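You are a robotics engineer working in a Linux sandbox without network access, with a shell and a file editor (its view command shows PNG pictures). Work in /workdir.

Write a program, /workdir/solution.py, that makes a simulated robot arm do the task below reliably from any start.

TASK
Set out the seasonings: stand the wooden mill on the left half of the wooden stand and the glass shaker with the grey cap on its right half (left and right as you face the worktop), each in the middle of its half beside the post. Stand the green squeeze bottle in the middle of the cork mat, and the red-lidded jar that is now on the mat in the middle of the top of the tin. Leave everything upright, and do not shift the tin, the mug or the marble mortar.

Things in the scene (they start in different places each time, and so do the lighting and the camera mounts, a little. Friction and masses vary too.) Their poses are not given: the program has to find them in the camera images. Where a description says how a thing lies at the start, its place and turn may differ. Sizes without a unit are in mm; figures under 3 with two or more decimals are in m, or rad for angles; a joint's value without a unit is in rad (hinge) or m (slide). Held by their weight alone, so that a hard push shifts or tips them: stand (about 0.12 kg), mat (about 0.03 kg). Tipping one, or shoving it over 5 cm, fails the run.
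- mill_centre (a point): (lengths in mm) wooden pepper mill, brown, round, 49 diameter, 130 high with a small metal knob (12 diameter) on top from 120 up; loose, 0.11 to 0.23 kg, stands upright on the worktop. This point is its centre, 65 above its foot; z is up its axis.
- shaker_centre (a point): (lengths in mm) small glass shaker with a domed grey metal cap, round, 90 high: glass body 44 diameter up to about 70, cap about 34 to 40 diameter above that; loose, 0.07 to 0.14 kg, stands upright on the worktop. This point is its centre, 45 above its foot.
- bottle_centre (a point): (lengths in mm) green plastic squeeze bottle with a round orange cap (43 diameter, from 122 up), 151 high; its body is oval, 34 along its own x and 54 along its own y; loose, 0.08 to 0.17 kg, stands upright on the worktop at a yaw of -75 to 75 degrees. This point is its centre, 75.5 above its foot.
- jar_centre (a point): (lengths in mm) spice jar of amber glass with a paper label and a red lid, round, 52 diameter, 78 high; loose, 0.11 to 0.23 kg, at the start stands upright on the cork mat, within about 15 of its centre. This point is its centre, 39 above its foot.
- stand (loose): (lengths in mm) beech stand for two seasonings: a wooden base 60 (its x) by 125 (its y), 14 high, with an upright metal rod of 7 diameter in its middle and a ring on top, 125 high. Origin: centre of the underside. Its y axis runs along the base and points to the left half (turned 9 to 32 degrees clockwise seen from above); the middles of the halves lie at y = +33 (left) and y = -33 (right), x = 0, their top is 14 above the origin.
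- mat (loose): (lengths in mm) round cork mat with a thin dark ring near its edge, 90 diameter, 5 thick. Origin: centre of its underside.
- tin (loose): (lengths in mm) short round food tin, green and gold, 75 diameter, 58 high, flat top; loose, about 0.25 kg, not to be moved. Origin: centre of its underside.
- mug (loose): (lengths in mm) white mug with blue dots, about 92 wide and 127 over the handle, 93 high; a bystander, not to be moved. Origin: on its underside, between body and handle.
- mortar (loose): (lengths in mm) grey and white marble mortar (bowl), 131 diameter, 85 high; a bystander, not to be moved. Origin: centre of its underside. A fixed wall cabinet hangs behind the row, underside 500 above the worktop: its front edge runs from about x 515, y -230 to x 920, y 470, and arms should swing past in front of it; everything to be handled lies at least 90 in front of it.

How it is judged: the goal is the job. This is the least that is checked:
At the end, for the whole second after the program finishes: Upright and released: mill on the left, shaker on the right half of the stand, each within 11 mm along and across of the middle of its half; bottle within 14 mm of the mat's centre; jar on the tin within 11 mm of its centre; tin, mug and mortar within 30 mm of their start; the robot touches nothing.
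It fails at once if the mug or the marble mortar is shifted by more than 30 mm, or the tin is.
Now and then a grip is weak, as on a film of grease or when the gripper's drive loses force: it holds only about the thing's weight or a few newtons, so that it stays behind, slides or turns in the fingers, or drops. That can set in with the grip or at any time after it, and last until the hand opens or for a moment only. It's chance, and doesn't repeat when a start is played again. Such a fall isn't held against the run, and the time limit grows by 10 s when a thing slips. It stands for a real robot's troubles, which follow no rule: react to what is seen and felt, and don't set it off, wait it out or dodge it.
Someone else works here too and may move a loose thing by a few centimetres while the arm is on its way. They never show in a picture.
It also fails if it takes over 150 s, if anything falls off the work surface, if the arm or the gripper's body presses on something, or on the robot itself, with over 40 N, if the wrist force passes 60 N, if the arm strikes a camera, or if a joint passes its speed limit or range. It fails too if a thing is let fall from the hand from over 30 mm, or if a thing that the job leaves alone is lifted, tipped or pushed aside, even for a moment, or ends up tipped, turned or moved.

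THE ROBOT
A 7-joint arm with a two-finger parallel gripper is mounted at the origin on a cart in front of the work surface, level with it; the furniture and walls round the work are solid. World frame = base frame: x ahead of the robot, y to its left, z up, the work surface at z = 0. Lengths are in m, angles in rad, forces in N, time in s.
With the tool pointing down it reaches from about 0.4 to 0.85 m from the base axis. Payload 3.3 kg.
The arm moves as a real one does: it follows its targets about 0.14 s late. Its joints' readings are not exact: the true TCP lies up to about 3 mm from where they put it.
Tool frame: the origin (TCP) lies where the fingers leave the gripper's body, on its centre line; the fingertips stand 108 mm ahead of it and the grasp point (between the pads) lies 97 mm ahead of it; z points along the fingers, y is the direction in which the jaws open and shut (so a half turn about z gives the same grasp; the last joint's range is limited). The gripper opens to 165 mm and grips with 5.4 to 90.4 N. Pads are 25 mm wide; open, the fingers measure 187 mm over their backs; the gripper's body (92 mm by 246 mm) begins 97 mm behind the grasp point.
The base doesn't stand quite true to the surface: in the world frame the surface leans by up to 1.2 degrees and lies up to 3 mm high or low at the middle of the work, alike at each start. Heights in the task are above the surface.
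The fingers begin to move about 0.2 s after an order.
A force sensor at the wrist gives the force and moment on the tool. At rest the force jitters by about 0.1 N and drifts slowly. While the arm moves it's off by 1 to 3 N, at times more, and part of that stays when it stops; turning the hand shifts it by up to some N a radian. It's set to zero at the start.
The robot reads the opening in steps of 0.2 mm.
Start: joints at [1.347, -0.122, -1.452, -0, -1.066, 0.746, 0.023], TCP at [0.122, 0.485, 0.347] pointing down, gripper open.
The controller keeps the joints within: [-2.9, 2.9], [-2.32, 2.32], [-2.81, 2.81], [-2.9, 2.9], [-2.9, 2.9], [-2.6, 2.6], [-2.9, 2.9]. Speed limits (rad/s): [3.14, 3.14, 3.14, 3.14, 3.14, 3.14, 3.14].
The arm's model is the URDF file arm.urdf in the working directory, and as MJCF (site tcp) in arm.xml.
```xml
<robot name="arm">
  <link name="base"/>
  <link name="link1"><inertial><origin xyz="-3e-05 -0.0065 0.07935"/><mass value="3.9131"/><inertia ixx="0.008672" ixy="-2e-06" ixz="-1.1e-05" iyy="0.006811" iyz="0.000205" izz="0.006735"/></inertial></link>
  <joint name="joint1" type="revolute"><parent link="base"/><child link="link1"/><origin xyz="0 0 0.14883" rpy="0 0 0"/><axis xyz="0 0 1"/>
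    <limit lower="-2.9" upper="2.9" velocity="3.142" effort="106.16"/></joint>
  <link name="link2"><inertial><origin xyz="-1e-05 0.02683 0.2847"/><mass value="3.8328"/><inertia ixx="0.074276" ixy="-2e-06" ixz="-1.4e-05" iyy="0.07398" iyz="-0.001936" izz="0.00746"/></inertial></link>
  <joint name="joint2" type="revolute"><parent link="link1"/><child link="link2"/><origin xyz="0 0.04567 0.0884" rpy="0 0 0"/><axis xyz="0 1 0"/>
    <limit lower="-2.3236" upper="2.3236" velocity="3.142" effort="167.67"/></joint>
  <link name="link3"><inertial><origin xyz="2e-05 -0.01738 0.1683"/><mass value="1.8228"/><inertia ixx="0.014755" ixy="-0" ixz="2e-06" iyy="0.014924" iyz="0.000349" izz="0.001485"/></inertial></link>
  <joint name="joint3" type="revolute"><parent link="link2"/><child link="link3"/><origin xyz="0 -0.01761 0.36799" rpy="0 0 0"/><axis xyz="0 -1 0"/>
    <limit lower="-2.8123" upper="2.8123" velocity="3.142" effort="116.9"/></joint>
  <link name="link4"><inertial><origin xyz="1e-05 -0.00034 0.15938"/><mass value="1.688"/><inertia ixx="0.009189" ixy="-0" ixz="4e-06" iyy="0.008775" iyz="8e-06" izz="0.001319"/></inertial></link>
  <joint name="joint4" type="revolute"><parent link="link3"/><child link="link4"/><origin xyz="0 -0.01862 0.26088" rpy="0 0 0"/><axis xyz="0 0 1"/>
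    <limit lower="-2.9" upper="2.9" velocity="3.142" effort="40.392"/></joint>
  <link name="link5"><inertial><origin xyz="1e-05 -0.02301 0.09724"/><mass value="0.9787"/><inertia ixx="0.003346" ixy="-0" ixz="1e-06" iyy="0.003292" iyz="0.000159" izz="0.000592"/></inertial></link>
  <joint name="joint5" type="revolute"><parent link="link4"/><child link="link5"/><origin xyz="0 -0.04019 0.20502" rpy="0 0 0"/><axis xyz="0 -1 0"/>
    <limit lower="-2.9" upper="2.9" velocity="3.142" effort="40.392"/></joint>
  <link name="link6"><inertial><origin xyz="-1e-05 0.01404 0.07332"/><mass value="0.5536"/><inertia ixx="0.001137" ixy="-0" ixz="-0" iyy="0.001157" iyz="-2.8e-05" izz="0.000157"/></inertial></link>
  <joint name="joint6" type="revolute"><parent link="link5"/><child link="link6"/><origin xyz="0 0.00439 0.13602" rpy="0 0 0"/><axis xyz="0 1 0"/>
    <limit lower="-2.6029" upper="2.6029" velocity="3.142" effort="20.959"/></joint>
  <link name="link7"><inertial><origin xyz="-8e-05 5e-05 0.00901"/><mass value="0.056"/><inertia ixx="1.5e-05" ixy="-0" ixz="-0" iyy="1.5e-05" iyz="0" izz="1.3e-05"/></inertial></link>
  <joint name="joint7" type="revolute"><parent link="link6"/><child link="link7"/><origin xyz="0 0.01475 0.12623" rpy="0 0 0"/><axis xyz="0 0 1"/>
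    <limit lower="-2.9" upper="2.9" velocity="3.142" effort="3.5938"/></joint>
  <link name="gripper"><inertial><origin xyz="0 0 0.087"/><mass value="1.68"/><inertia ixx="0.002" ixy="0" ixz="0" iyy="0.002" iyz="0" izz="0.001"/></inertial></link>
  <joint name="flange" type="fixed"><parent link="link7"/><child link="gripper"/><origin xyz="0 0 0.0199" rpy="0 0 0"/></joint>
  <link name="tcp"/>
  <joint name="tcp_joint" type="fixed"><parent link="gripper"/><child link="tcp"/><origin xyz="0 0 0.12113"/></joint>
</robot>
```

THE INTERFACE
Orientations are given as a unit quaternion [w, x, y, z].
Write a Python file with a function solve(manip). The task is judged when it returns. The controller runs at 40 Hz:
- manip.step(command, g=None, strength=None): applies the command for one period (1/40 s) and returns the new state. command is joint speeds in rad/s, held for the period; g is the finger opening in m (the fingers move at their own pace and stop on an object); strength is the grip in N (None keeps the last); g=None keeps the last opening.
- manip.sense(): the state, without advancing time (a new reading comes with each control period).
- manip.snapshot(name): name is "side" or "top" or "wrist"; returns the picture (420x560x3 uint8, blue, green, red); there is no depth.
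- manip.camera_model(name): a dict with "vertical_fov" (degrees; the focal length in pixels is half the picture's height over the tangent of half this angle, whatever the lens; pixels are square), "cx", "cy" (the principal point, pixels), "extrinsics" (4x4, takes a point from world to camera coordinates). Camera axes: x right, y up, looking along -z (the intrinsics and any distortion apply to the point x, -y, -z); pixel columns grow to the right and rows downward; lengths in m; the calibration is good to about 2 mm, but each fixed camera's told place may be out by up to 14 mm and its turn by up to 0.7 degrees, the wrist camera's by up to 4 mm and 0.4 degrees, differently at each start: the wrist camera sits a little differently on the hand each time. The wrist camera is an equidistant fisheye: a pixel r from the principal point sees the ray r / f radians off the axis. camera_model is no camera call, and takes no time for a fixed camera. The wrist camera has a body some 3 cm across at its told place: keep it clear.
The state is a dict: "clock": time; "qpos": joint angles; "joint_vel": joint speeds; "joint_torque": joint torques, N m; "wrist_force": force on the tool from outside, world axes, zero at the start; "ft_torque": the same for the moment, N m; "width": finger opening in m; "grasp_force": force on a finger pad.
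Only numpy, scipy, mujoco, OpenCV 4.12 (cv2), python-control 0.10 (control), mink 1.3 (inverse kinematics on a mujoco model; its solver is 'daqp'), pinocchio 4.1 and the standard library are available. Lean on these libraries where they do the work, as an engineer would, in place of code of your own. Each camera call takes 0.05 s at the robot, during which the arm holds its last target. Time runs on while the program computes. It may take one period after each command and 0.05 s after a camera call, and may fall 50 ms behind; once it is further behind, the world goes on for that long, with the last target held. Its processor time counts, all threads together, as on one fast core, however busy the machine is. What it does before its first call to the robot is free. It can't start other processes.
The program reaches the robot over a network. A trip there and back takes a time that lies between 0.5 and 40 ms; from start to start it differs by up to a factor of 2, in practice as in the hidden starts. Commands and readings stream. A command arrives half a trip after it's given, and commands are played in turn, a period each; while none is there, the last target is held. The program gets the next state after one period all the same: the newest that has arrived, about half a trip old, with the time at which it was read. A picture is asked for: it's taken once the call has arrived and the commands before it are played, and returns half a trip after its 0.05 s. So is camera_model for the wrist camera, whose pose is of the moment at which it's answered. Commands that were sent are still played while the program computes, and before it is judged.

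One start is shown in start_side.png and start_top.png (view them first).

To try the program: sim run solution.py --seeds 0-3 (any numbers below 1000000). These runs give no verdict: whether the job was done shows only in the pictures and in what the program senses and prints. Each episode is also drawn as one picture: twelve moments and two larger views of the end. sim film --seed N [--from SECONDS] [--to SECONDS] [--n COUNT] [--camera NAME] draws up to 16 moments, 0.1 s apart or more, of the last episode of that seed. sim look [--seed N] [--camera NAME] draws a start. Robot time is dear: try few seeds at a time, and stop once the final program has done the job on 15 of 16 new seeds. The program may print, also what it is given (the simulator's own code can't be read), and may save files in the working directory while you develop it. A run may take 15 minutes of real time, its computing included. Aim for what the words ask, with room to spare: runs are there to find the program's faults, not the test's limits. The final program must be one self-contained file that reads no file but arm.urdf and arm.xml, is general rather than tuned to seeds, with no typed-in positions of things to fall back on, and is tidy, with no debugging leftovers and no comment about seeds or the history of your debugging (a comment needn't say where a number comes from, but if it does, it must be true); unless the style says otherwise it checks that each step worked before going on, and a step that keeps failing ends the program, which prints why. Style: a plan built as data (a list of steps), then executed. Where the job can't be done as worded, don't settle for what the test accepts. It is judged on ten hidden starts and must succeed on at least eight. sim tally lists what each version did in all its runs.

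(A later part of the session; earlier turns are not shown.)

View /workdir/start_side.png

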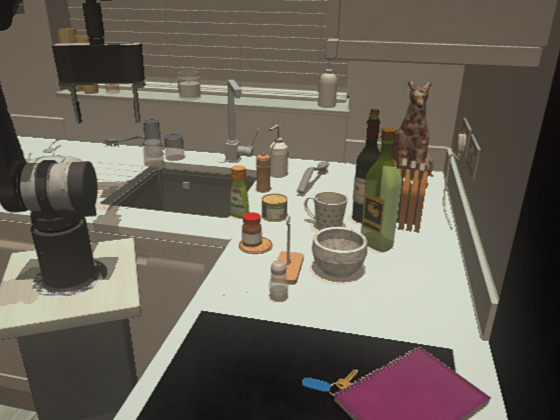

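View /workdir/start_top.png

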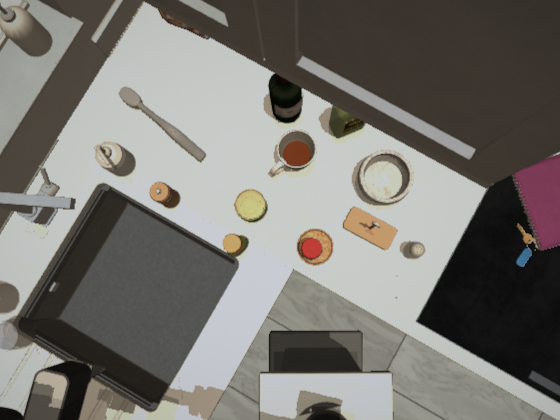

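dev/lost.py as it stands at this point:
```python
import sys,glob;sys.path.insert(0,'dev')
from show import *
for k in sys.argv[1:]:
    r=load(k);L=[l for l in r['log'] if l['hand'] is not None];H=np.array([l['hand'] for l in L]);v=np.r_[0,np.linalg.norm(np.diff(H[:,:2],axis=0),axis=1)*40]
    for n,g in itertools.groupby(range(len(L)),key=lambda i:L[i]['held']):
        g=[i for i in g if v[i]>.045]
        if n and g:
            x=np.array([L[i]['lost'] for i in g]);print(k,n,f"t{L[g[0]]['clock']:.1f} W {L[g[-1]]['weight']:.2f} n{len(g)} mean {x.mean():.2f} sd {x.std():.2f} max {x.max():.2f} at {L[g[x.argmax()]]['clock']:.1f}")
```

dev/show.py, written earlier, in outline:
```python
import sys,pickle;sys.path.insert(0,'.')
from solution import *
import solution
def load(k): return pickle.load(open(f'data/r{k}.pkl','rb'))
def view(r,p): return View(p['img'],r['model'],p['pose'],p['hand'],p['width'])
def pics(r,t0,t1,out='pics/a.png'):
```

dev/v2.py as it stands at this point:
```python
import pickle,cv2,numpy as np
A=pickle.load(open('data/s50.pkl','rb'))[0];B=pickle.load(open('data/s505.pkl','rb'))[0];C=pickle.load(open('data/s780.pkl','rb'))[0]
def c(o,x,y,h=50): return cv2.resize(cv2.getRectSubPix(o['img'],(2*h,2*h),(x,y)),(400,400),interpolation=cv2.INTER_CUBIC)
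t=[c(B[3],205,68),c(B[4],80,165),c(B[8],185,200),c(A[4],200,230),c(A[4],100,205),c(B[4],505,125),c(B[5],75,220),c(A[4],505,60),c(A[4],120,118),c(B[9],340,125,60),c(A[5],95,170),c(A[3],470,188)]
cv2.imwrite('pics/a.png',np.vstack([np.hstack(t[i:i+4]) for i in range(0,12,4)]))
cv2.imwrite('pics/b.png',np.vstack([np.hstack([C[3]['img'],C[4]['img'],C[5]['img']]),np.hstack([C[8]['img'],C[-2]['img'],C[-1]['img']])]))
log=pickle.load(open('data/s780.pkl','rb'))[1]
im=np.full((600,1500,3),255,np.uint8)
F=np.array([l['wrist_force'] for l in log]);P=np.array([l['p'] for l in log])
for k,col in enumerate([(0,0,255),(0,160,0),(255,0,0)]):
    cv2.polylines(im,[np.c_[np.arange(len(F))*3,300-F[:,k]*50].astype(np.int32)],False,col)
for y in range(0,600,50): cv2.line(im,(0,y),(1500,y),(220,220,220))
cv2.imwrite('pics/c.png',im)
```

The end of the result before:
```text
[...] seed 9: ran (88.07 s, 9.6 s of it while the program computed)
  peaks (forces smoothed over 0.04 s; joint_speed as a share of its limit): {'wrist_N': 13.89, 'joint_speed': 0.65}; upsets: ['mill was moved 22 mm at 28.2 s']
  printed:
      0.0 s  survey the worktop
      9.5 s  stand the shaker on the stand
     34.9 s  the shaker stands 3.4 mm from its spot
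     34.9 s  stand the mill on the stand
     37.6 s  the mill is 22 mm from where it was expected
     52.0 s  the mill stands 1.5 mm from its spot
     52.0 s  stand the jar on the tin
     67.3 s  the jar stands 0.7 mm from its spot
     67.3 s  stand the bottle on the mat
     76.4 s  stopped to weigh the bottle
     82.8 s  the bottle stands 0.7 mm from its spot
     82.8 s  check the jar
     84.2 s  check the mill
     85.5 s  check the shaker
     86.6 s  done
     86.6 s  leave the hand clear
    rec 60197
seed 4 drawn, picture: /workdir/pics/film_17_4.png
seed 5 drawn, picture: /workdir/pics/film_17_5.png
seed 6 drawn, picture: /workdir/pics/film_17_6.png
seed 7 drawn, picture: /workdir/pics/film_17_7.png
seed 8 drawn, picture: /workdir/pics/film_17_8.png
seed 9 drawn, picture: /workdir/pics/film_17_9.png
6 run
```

```bash
cd /workdir; python dev/show.py 68075 54 90 54 92; python dev/lost.py 99907 76272 8939 68075 50622 60197 | awk '{print $1,$2,$3,$5,$12,$14}' | column -c 160
cat > dev/up.py <<'E'
import sys;sys.path.insert(0,'dev')
from show import *
for a in sys.argv[1:]:
    k,t,n=a.split(':');r=load(k);t=float(t)
    P=[p for p in r['pics'] if 'after' in p];x=P[0]['before'][n][:3,3]+(0,0,.065)
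    L=[l for l in r['log'] if l['hand'] is not None]
    D=np.array([np.linalg.norm(l['hand'][:3]-x) for l in L]);T=np.array([l['clock'] for l in L]);i=np.searchsorted(T,t-.15)
    print(a,'hand',L[i]['hand'][:3],'thing',x,'d',D[i].round(3),'min before',D[:i-10].min().round(3),L[i]['held'])
E
python dev/up.py 83505:18.5:mill 13810:3.1:mill 50622:21.2:mill 60197:28.2:mill
cat > dev/ends.py <<'E'
import sys,cv2,numpy as np
ims=[]
for f in sys.argv[1:]:
    im=cv2.imread(f); a=im[450:675,900:1200][40:190,100:250]; a=cv2.resize(a,(300,300),interpolation=cv2.INTER_CUBIC)
    b=cv2.resize(im[720:1040,740:1100],(338,300)); t=np.hstack([a,b]); cv2.putText(t,f.split('_')[-1][:-4],(5,20),0,.7,(0,255,255),2); ims.append(t)
ims+=[ims[0]*0]*(-len(ims)%3)
cv2.imwrite('pics/c.png',np.vstack([np.hstack(ims[i:i+3]) for i in range(0,len(ims),3)]))
E
python dev/ends.py pics/film_17_*
```

View /workdir/pics/b.png

View /workdir/pics/c.png

```text
[ 0.002 -0.    -0.001]
83505:18.5:mill hand [0.468 0.183 0.106] thing [0.437 0.005 0.065] d 0.186 min before 0.186 None
13810:3.1:mill hand [0.348 0.425 0.255] thing [0.345 0.61  0.065] d 0.265 min before 0.255 None
50622:21.2:mill hand [0.396 0.414 0.17 ] thing [0.296 0.369 0.065] d 0.152 min before 0.182 None
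60197:28.2:mill hand [0.348 0.166 0.05 ] thing [0.474 0.007 0.065] d 0.204 min before 0.226 shaker
bash: column: command not found
```

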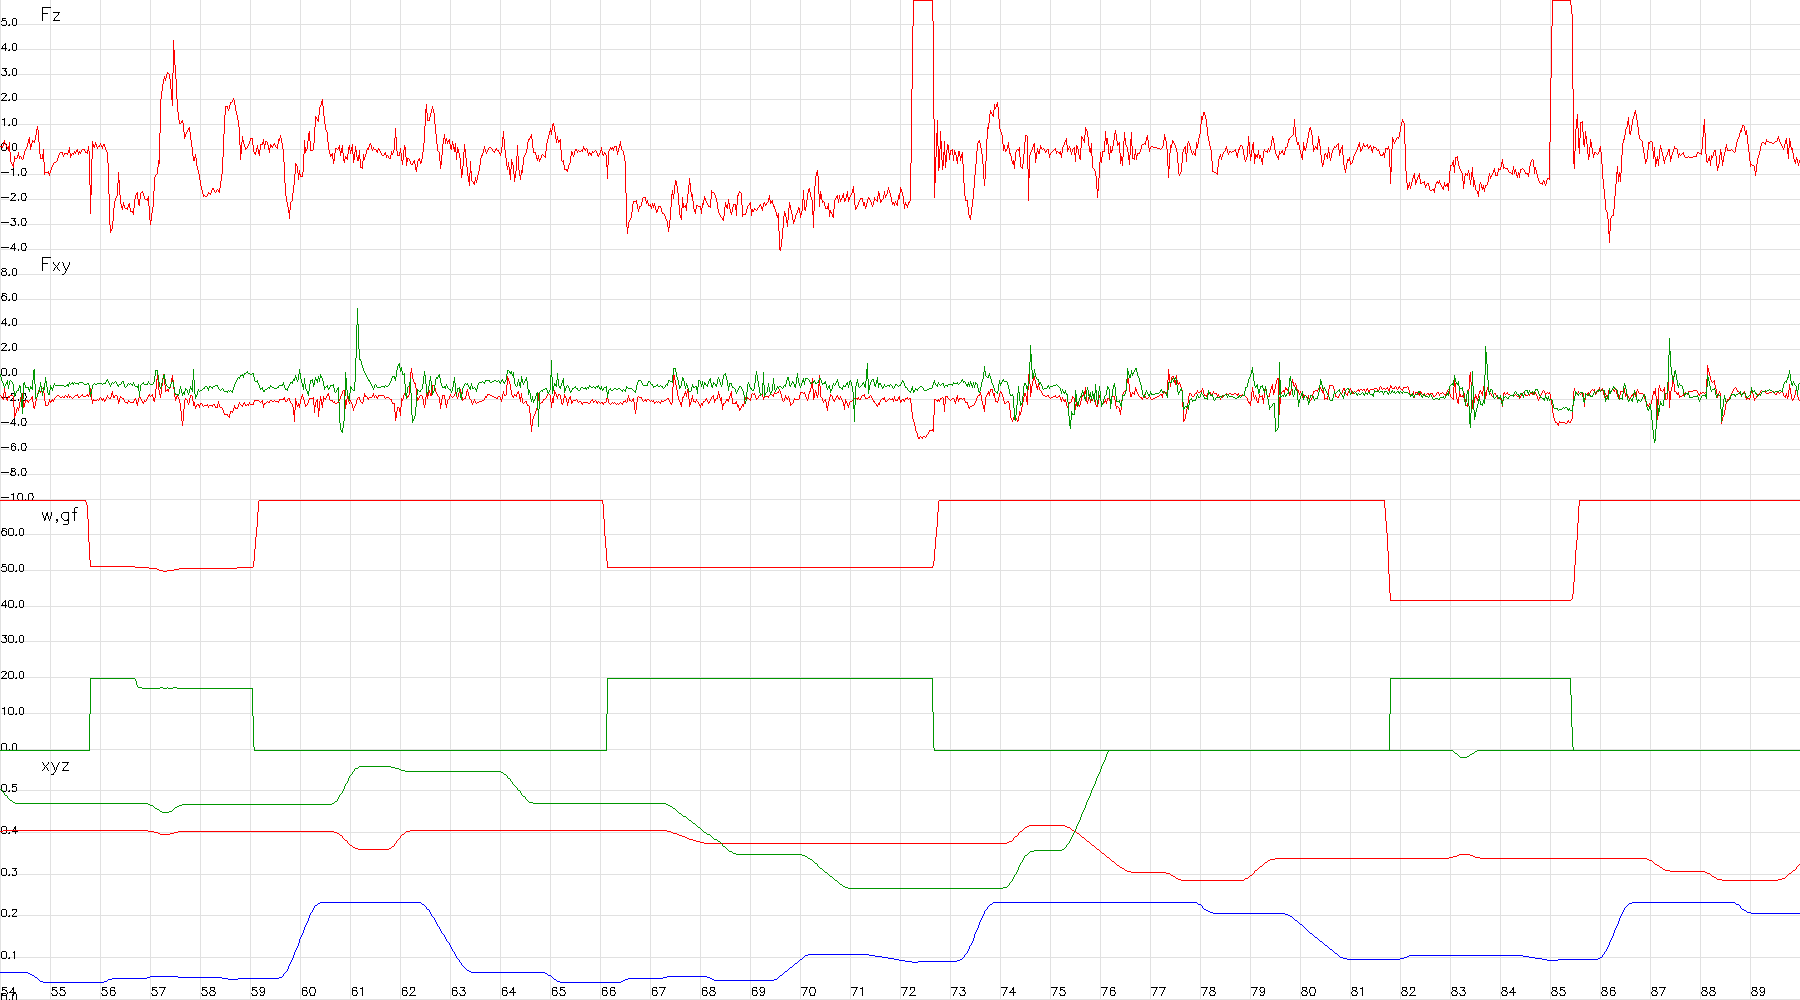

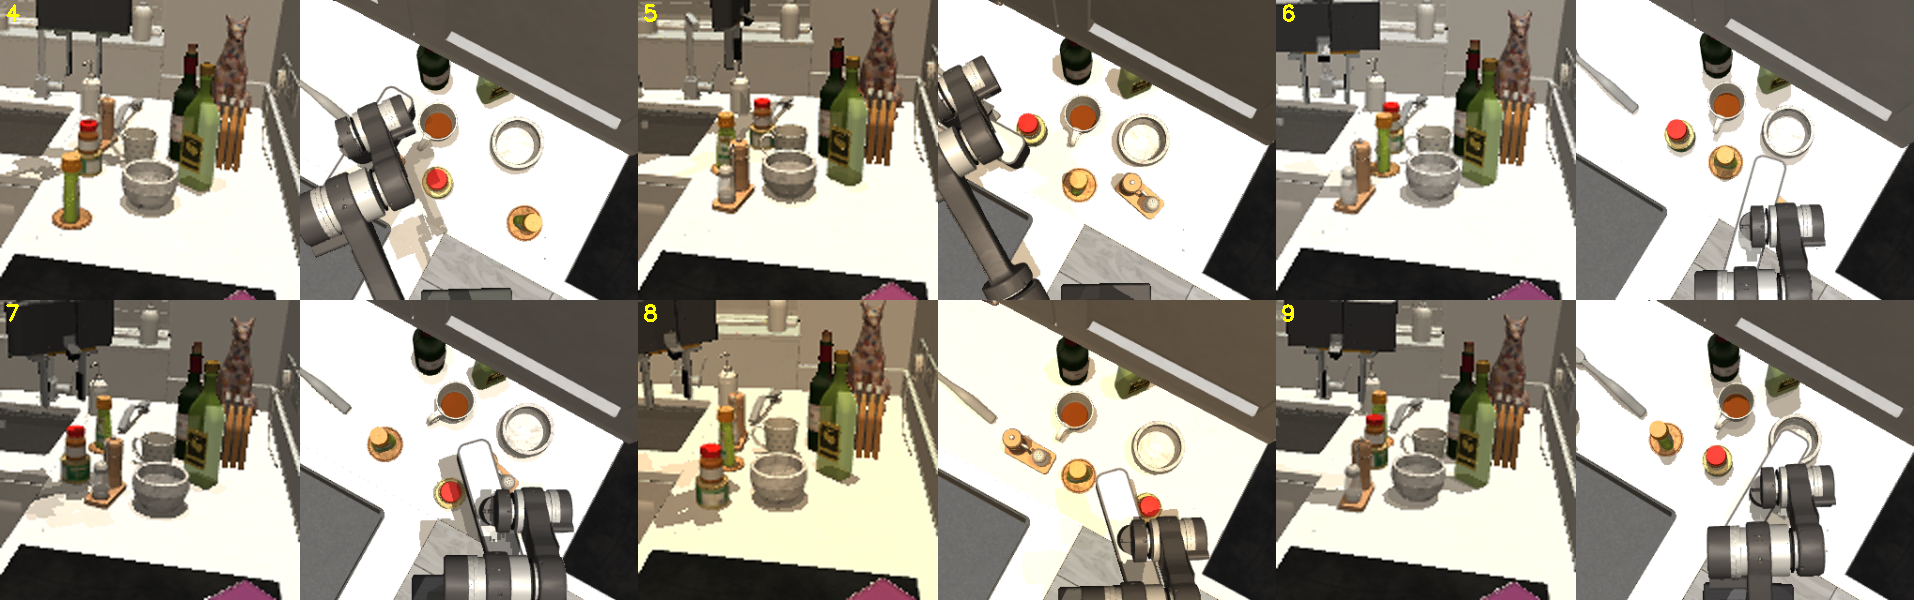

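```bash
cd /workdir; cat > dev/st.py <<'E'
import sys;sys.path.insert(0,'dev')
from show import *
for k in sys.argv[1:]:
    r=load(k);L=[l for l in r['log'] if l['hand'] is not None];H=np.array([l['hand'] for l in L]);v=np.r_[0,np.linalg.norm(np.diff(H[:,:2],axis=0),axis=1)*40]
    for n,g in itertools.groupby(range(len(L)),key=lambda i:L[i]['held']):
        g=list(g)
        if not n: continue
        t=L[g[0]]['clock'];p=[p for p in r['pics'] if p['t']<t][-1];m=[i for i in g[40:] if v[i]>.045] or g[-1:];x=np.array([L[i]['lost'] for i in m])
        lo=[q for q in r['pics'] if t<q['t']<L[g[-1]]['clock']]
        print(k,f"{n:6} t{t:5.1f} hold {L[g[-1]]['clock']-t:4.1f} at {H[g[0],:2]} look+{(p['hand'][2,3]-H[g[0],2])*1e3:4.0f} rise {(H[g,2].max()-H[g[0],2])*1e3:4.0f} hd {np.degrees(H[g[0],3]):4.0f}>{np.degrees(H[g[-1],3]):4.0f} len {v[g].sum()*25:4.0f} w {L[g[3]]['width']*1e3:.1f} W {L[g[-1]]['weight']:.2f} jump {x.max():.2f} gf {min(L[i]['grasp_force'] for i in g[3:-2]):.1f} Fmax {max(L[i]['wrist_force'][2] for i in g):.1f} lookout+{(lo[0]['hand'][2,3]-H[g[0],2])*1e3 if lo else 0:.0f}")
E
python dev/st.py 99907 76272 8939 68075 50622 60197
```

```text
99907 mill   t 25.5 hold  5.0 at [0.366 0.612] look+  37 rise   30 hd  -92> -92 len  107 w 48.6 W 1.76 jump 0.33 gf 20.0 Fmax 13.1 lookout+10
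99907 jar    t 40.8 hold  6.4 at [0.425 0.11 ] look+  72 rise   69 hd   75>  75 len  230 w 51.5 W 1.76 jump 0.72 gf 20.0 Fmax 11.4 lookout+5
99907 bottle t 56.3 hold  6.5 at [0.321 0.368] look+   1 rise   21 hd  -75> -75 len  303 w 42.0 W 1.57 jump 0.44 gf 20.0 Fmax 12.6 lookout+10
99907 shaker t 72.3 hold 10.2 at [0.459 0.007] look+   1 rise   30 hd   88>  87 len  609 w 40.7 W 1.12 jump 0.59 gf 14.3 Fmax 11.0 lookout+10
76272 jar    t 25.4 hold  6.1 at [0.4  0.32] look+  12 rise   69 hd   45>  45 len  206 w 51.3 W 1.91 jump 0.55 gf 20.0 Fmax 3.7 lookout+5
76272 mill   t 40.6 hold  7.0 at [0.284 0.407] look+   0 rise   43 hd  -87> -87 len  261 w 48.6 W 1.36 jump 0.46 gf 20.0 Fmax 10.5 lookout+21
76272 shaker t 57.8 hold  9.2 at [0.316 0.592] look+ 190 rise   30 hd  -90>-102 len  527 w 40.7 W 1.81 jump 0.74 gf 19.7 Fmax 11.6 lookout+15
76272 bottle t 75.6 hold  6.9 at [0.436 0.031] look+  -0 rise   21 hd    0>   0 len  348 w 42.0 W 1.33 jump 0.83 gf 20.0 Fmax 13.5 lookout+10
8939 shaker t 25.2 hold  5.3 at [0.493 0.037] look+   1 rise   30 hd   79>  79 len  138 w 40.3 W 0.89 jump 0.44 gf 19.7 Fmax 15.0 lookout+10
8939 jar    t 39.0 hold  5.4 at [0.431 0.322] look+   0 rise   69 hd   75>  75 len  148 w 51.5 W 1.14 jump 0.61 gf 20.0 Fmax 10.6 lookout+16
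8939 mill   t 54.9 hold  8.3 at [0.367 0.603] look+ 168 rise   30 hd  -86> -86 len  441 w 48.6 W 2.00 jump 0.95 gf 20.0 Fmax 13.6 lookout+21
8939 bottle t 71.1 hold  5.2 at [0.268 0.328] look+   0 rise   21 hd  -75> -75 len  171 w 42.0 W 1.80 jump 0.58 gf 20.0 Fmax 9.0 lookout+21
68075 shaker t 25.4 hold  5.3 at [0.494 0.026] look+   1 rise   30 hd   77>  77 len  144 w 40.0 W 1.21 jump 0.79 gf 19.7 Fmax 13.9 lookout+10
68075 mill   t 40.3 hold  6.6 at [0.286 0.4  ] look+   1 rise   30 hd  -88> -88 len  292 w 48.6 W 2.43 jump 0.45 gf 13.2 Fmax 13.1 lookout+10
68075 jar    t 55.9 hold  2.9 at [0.406 0.472] look+  25 rise   16 hd  -90> -90 len   46 w 51.3 W 2.09 jump 4.85 gf 17.3 Fmax 4.4 lookout+0
68075 jar    t 66.2 hold  6.2 at [0.407 0.472] look+  25 rise   69 hd  -90> -90 len  211 w 51.1 W 2.24 jump 0.64 gf 20.0 Fmax 14.5 lookout+5
68075 bottle t 81.9 hold  3.3 at [0.339 0.608] look+ 109 rise   10 hd  -45> -45 len   51 w 42.0 W 1.68 jump 0.93 gf 20.0 Fmax 12.3 lookout+0
68075 bottle t 92.7 hold  5.0 at [0.34  0.604] look+ 109 rise   21 hd  -45> -45 len  149 w 42.0 W 1.27 jump 0.23 gf 20.0 Fmax 10.9 lookout+10
50622 jar    t 24.7 hold  6.0 at [0.416 0.342] look+  64 rise   69 hd  -75> -75 len  194 w 51.5 W 2.55 jump 0.77 gf 20.0 Fmax 12.9 lookout+5
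50622 shaker t 40.6 hold  6.3 at [0.366 0.596] look+  60 rise   30 hd  -30> -91 len  247 w 41.1 W 2.02 jump 0.88 gf 19.7 Fmax 10.6 lookout+10
50622 mill   t 56.5 hold  6.2 at [0.298 0.384] look+   0 rise   30 hd   75>  74 len  235 w 48.6 W 1.32 jump 0.71 gf 20.0 Fmax 8.8 lookout+10
50622 bottle t 74.1 hold  7.3 at [0.436 0.009] look+  60 rise   21 hd  -45> -45 len  390 w 42.0 W 1.27 jump 0.80 gf 20.0 Fmax 12.3 lookout+21
60197 shaker t 24.6 hold  7.6 at [0.317 0.406] look+   0 rise   30 hd  -76> -76 len  370 w 40.7 W 1.06 jump 0.79 gf 19.8 Fmax 11.8 lookout+10
60197 mill   t 41.7 hold  7.7 at [ 0.464 -0.013] look+   1 rise   30 hd   89>  89 len  375 w 48.6 W 1.03 jump 0.63 gf 20.0 Fmax 13.5 lookout+10
60197 jar    t 59.4 hold  5.3 at [0.407 0.5  ] look+  26 rise   69 hd  -60> -60 len  139 w 51.3 W 2.56 jump 0.61 gf 20.0 Fmax 10.7 lookout+16
60197 bottle t 74.1 hold  6.1 at [0.329 0.616] look+ 131 rise   21 hd  -90> -90 len  183 w 42.0 W 1.49 jump 0.92 gf 20.0 Fmax 10.3 lookout+21
```

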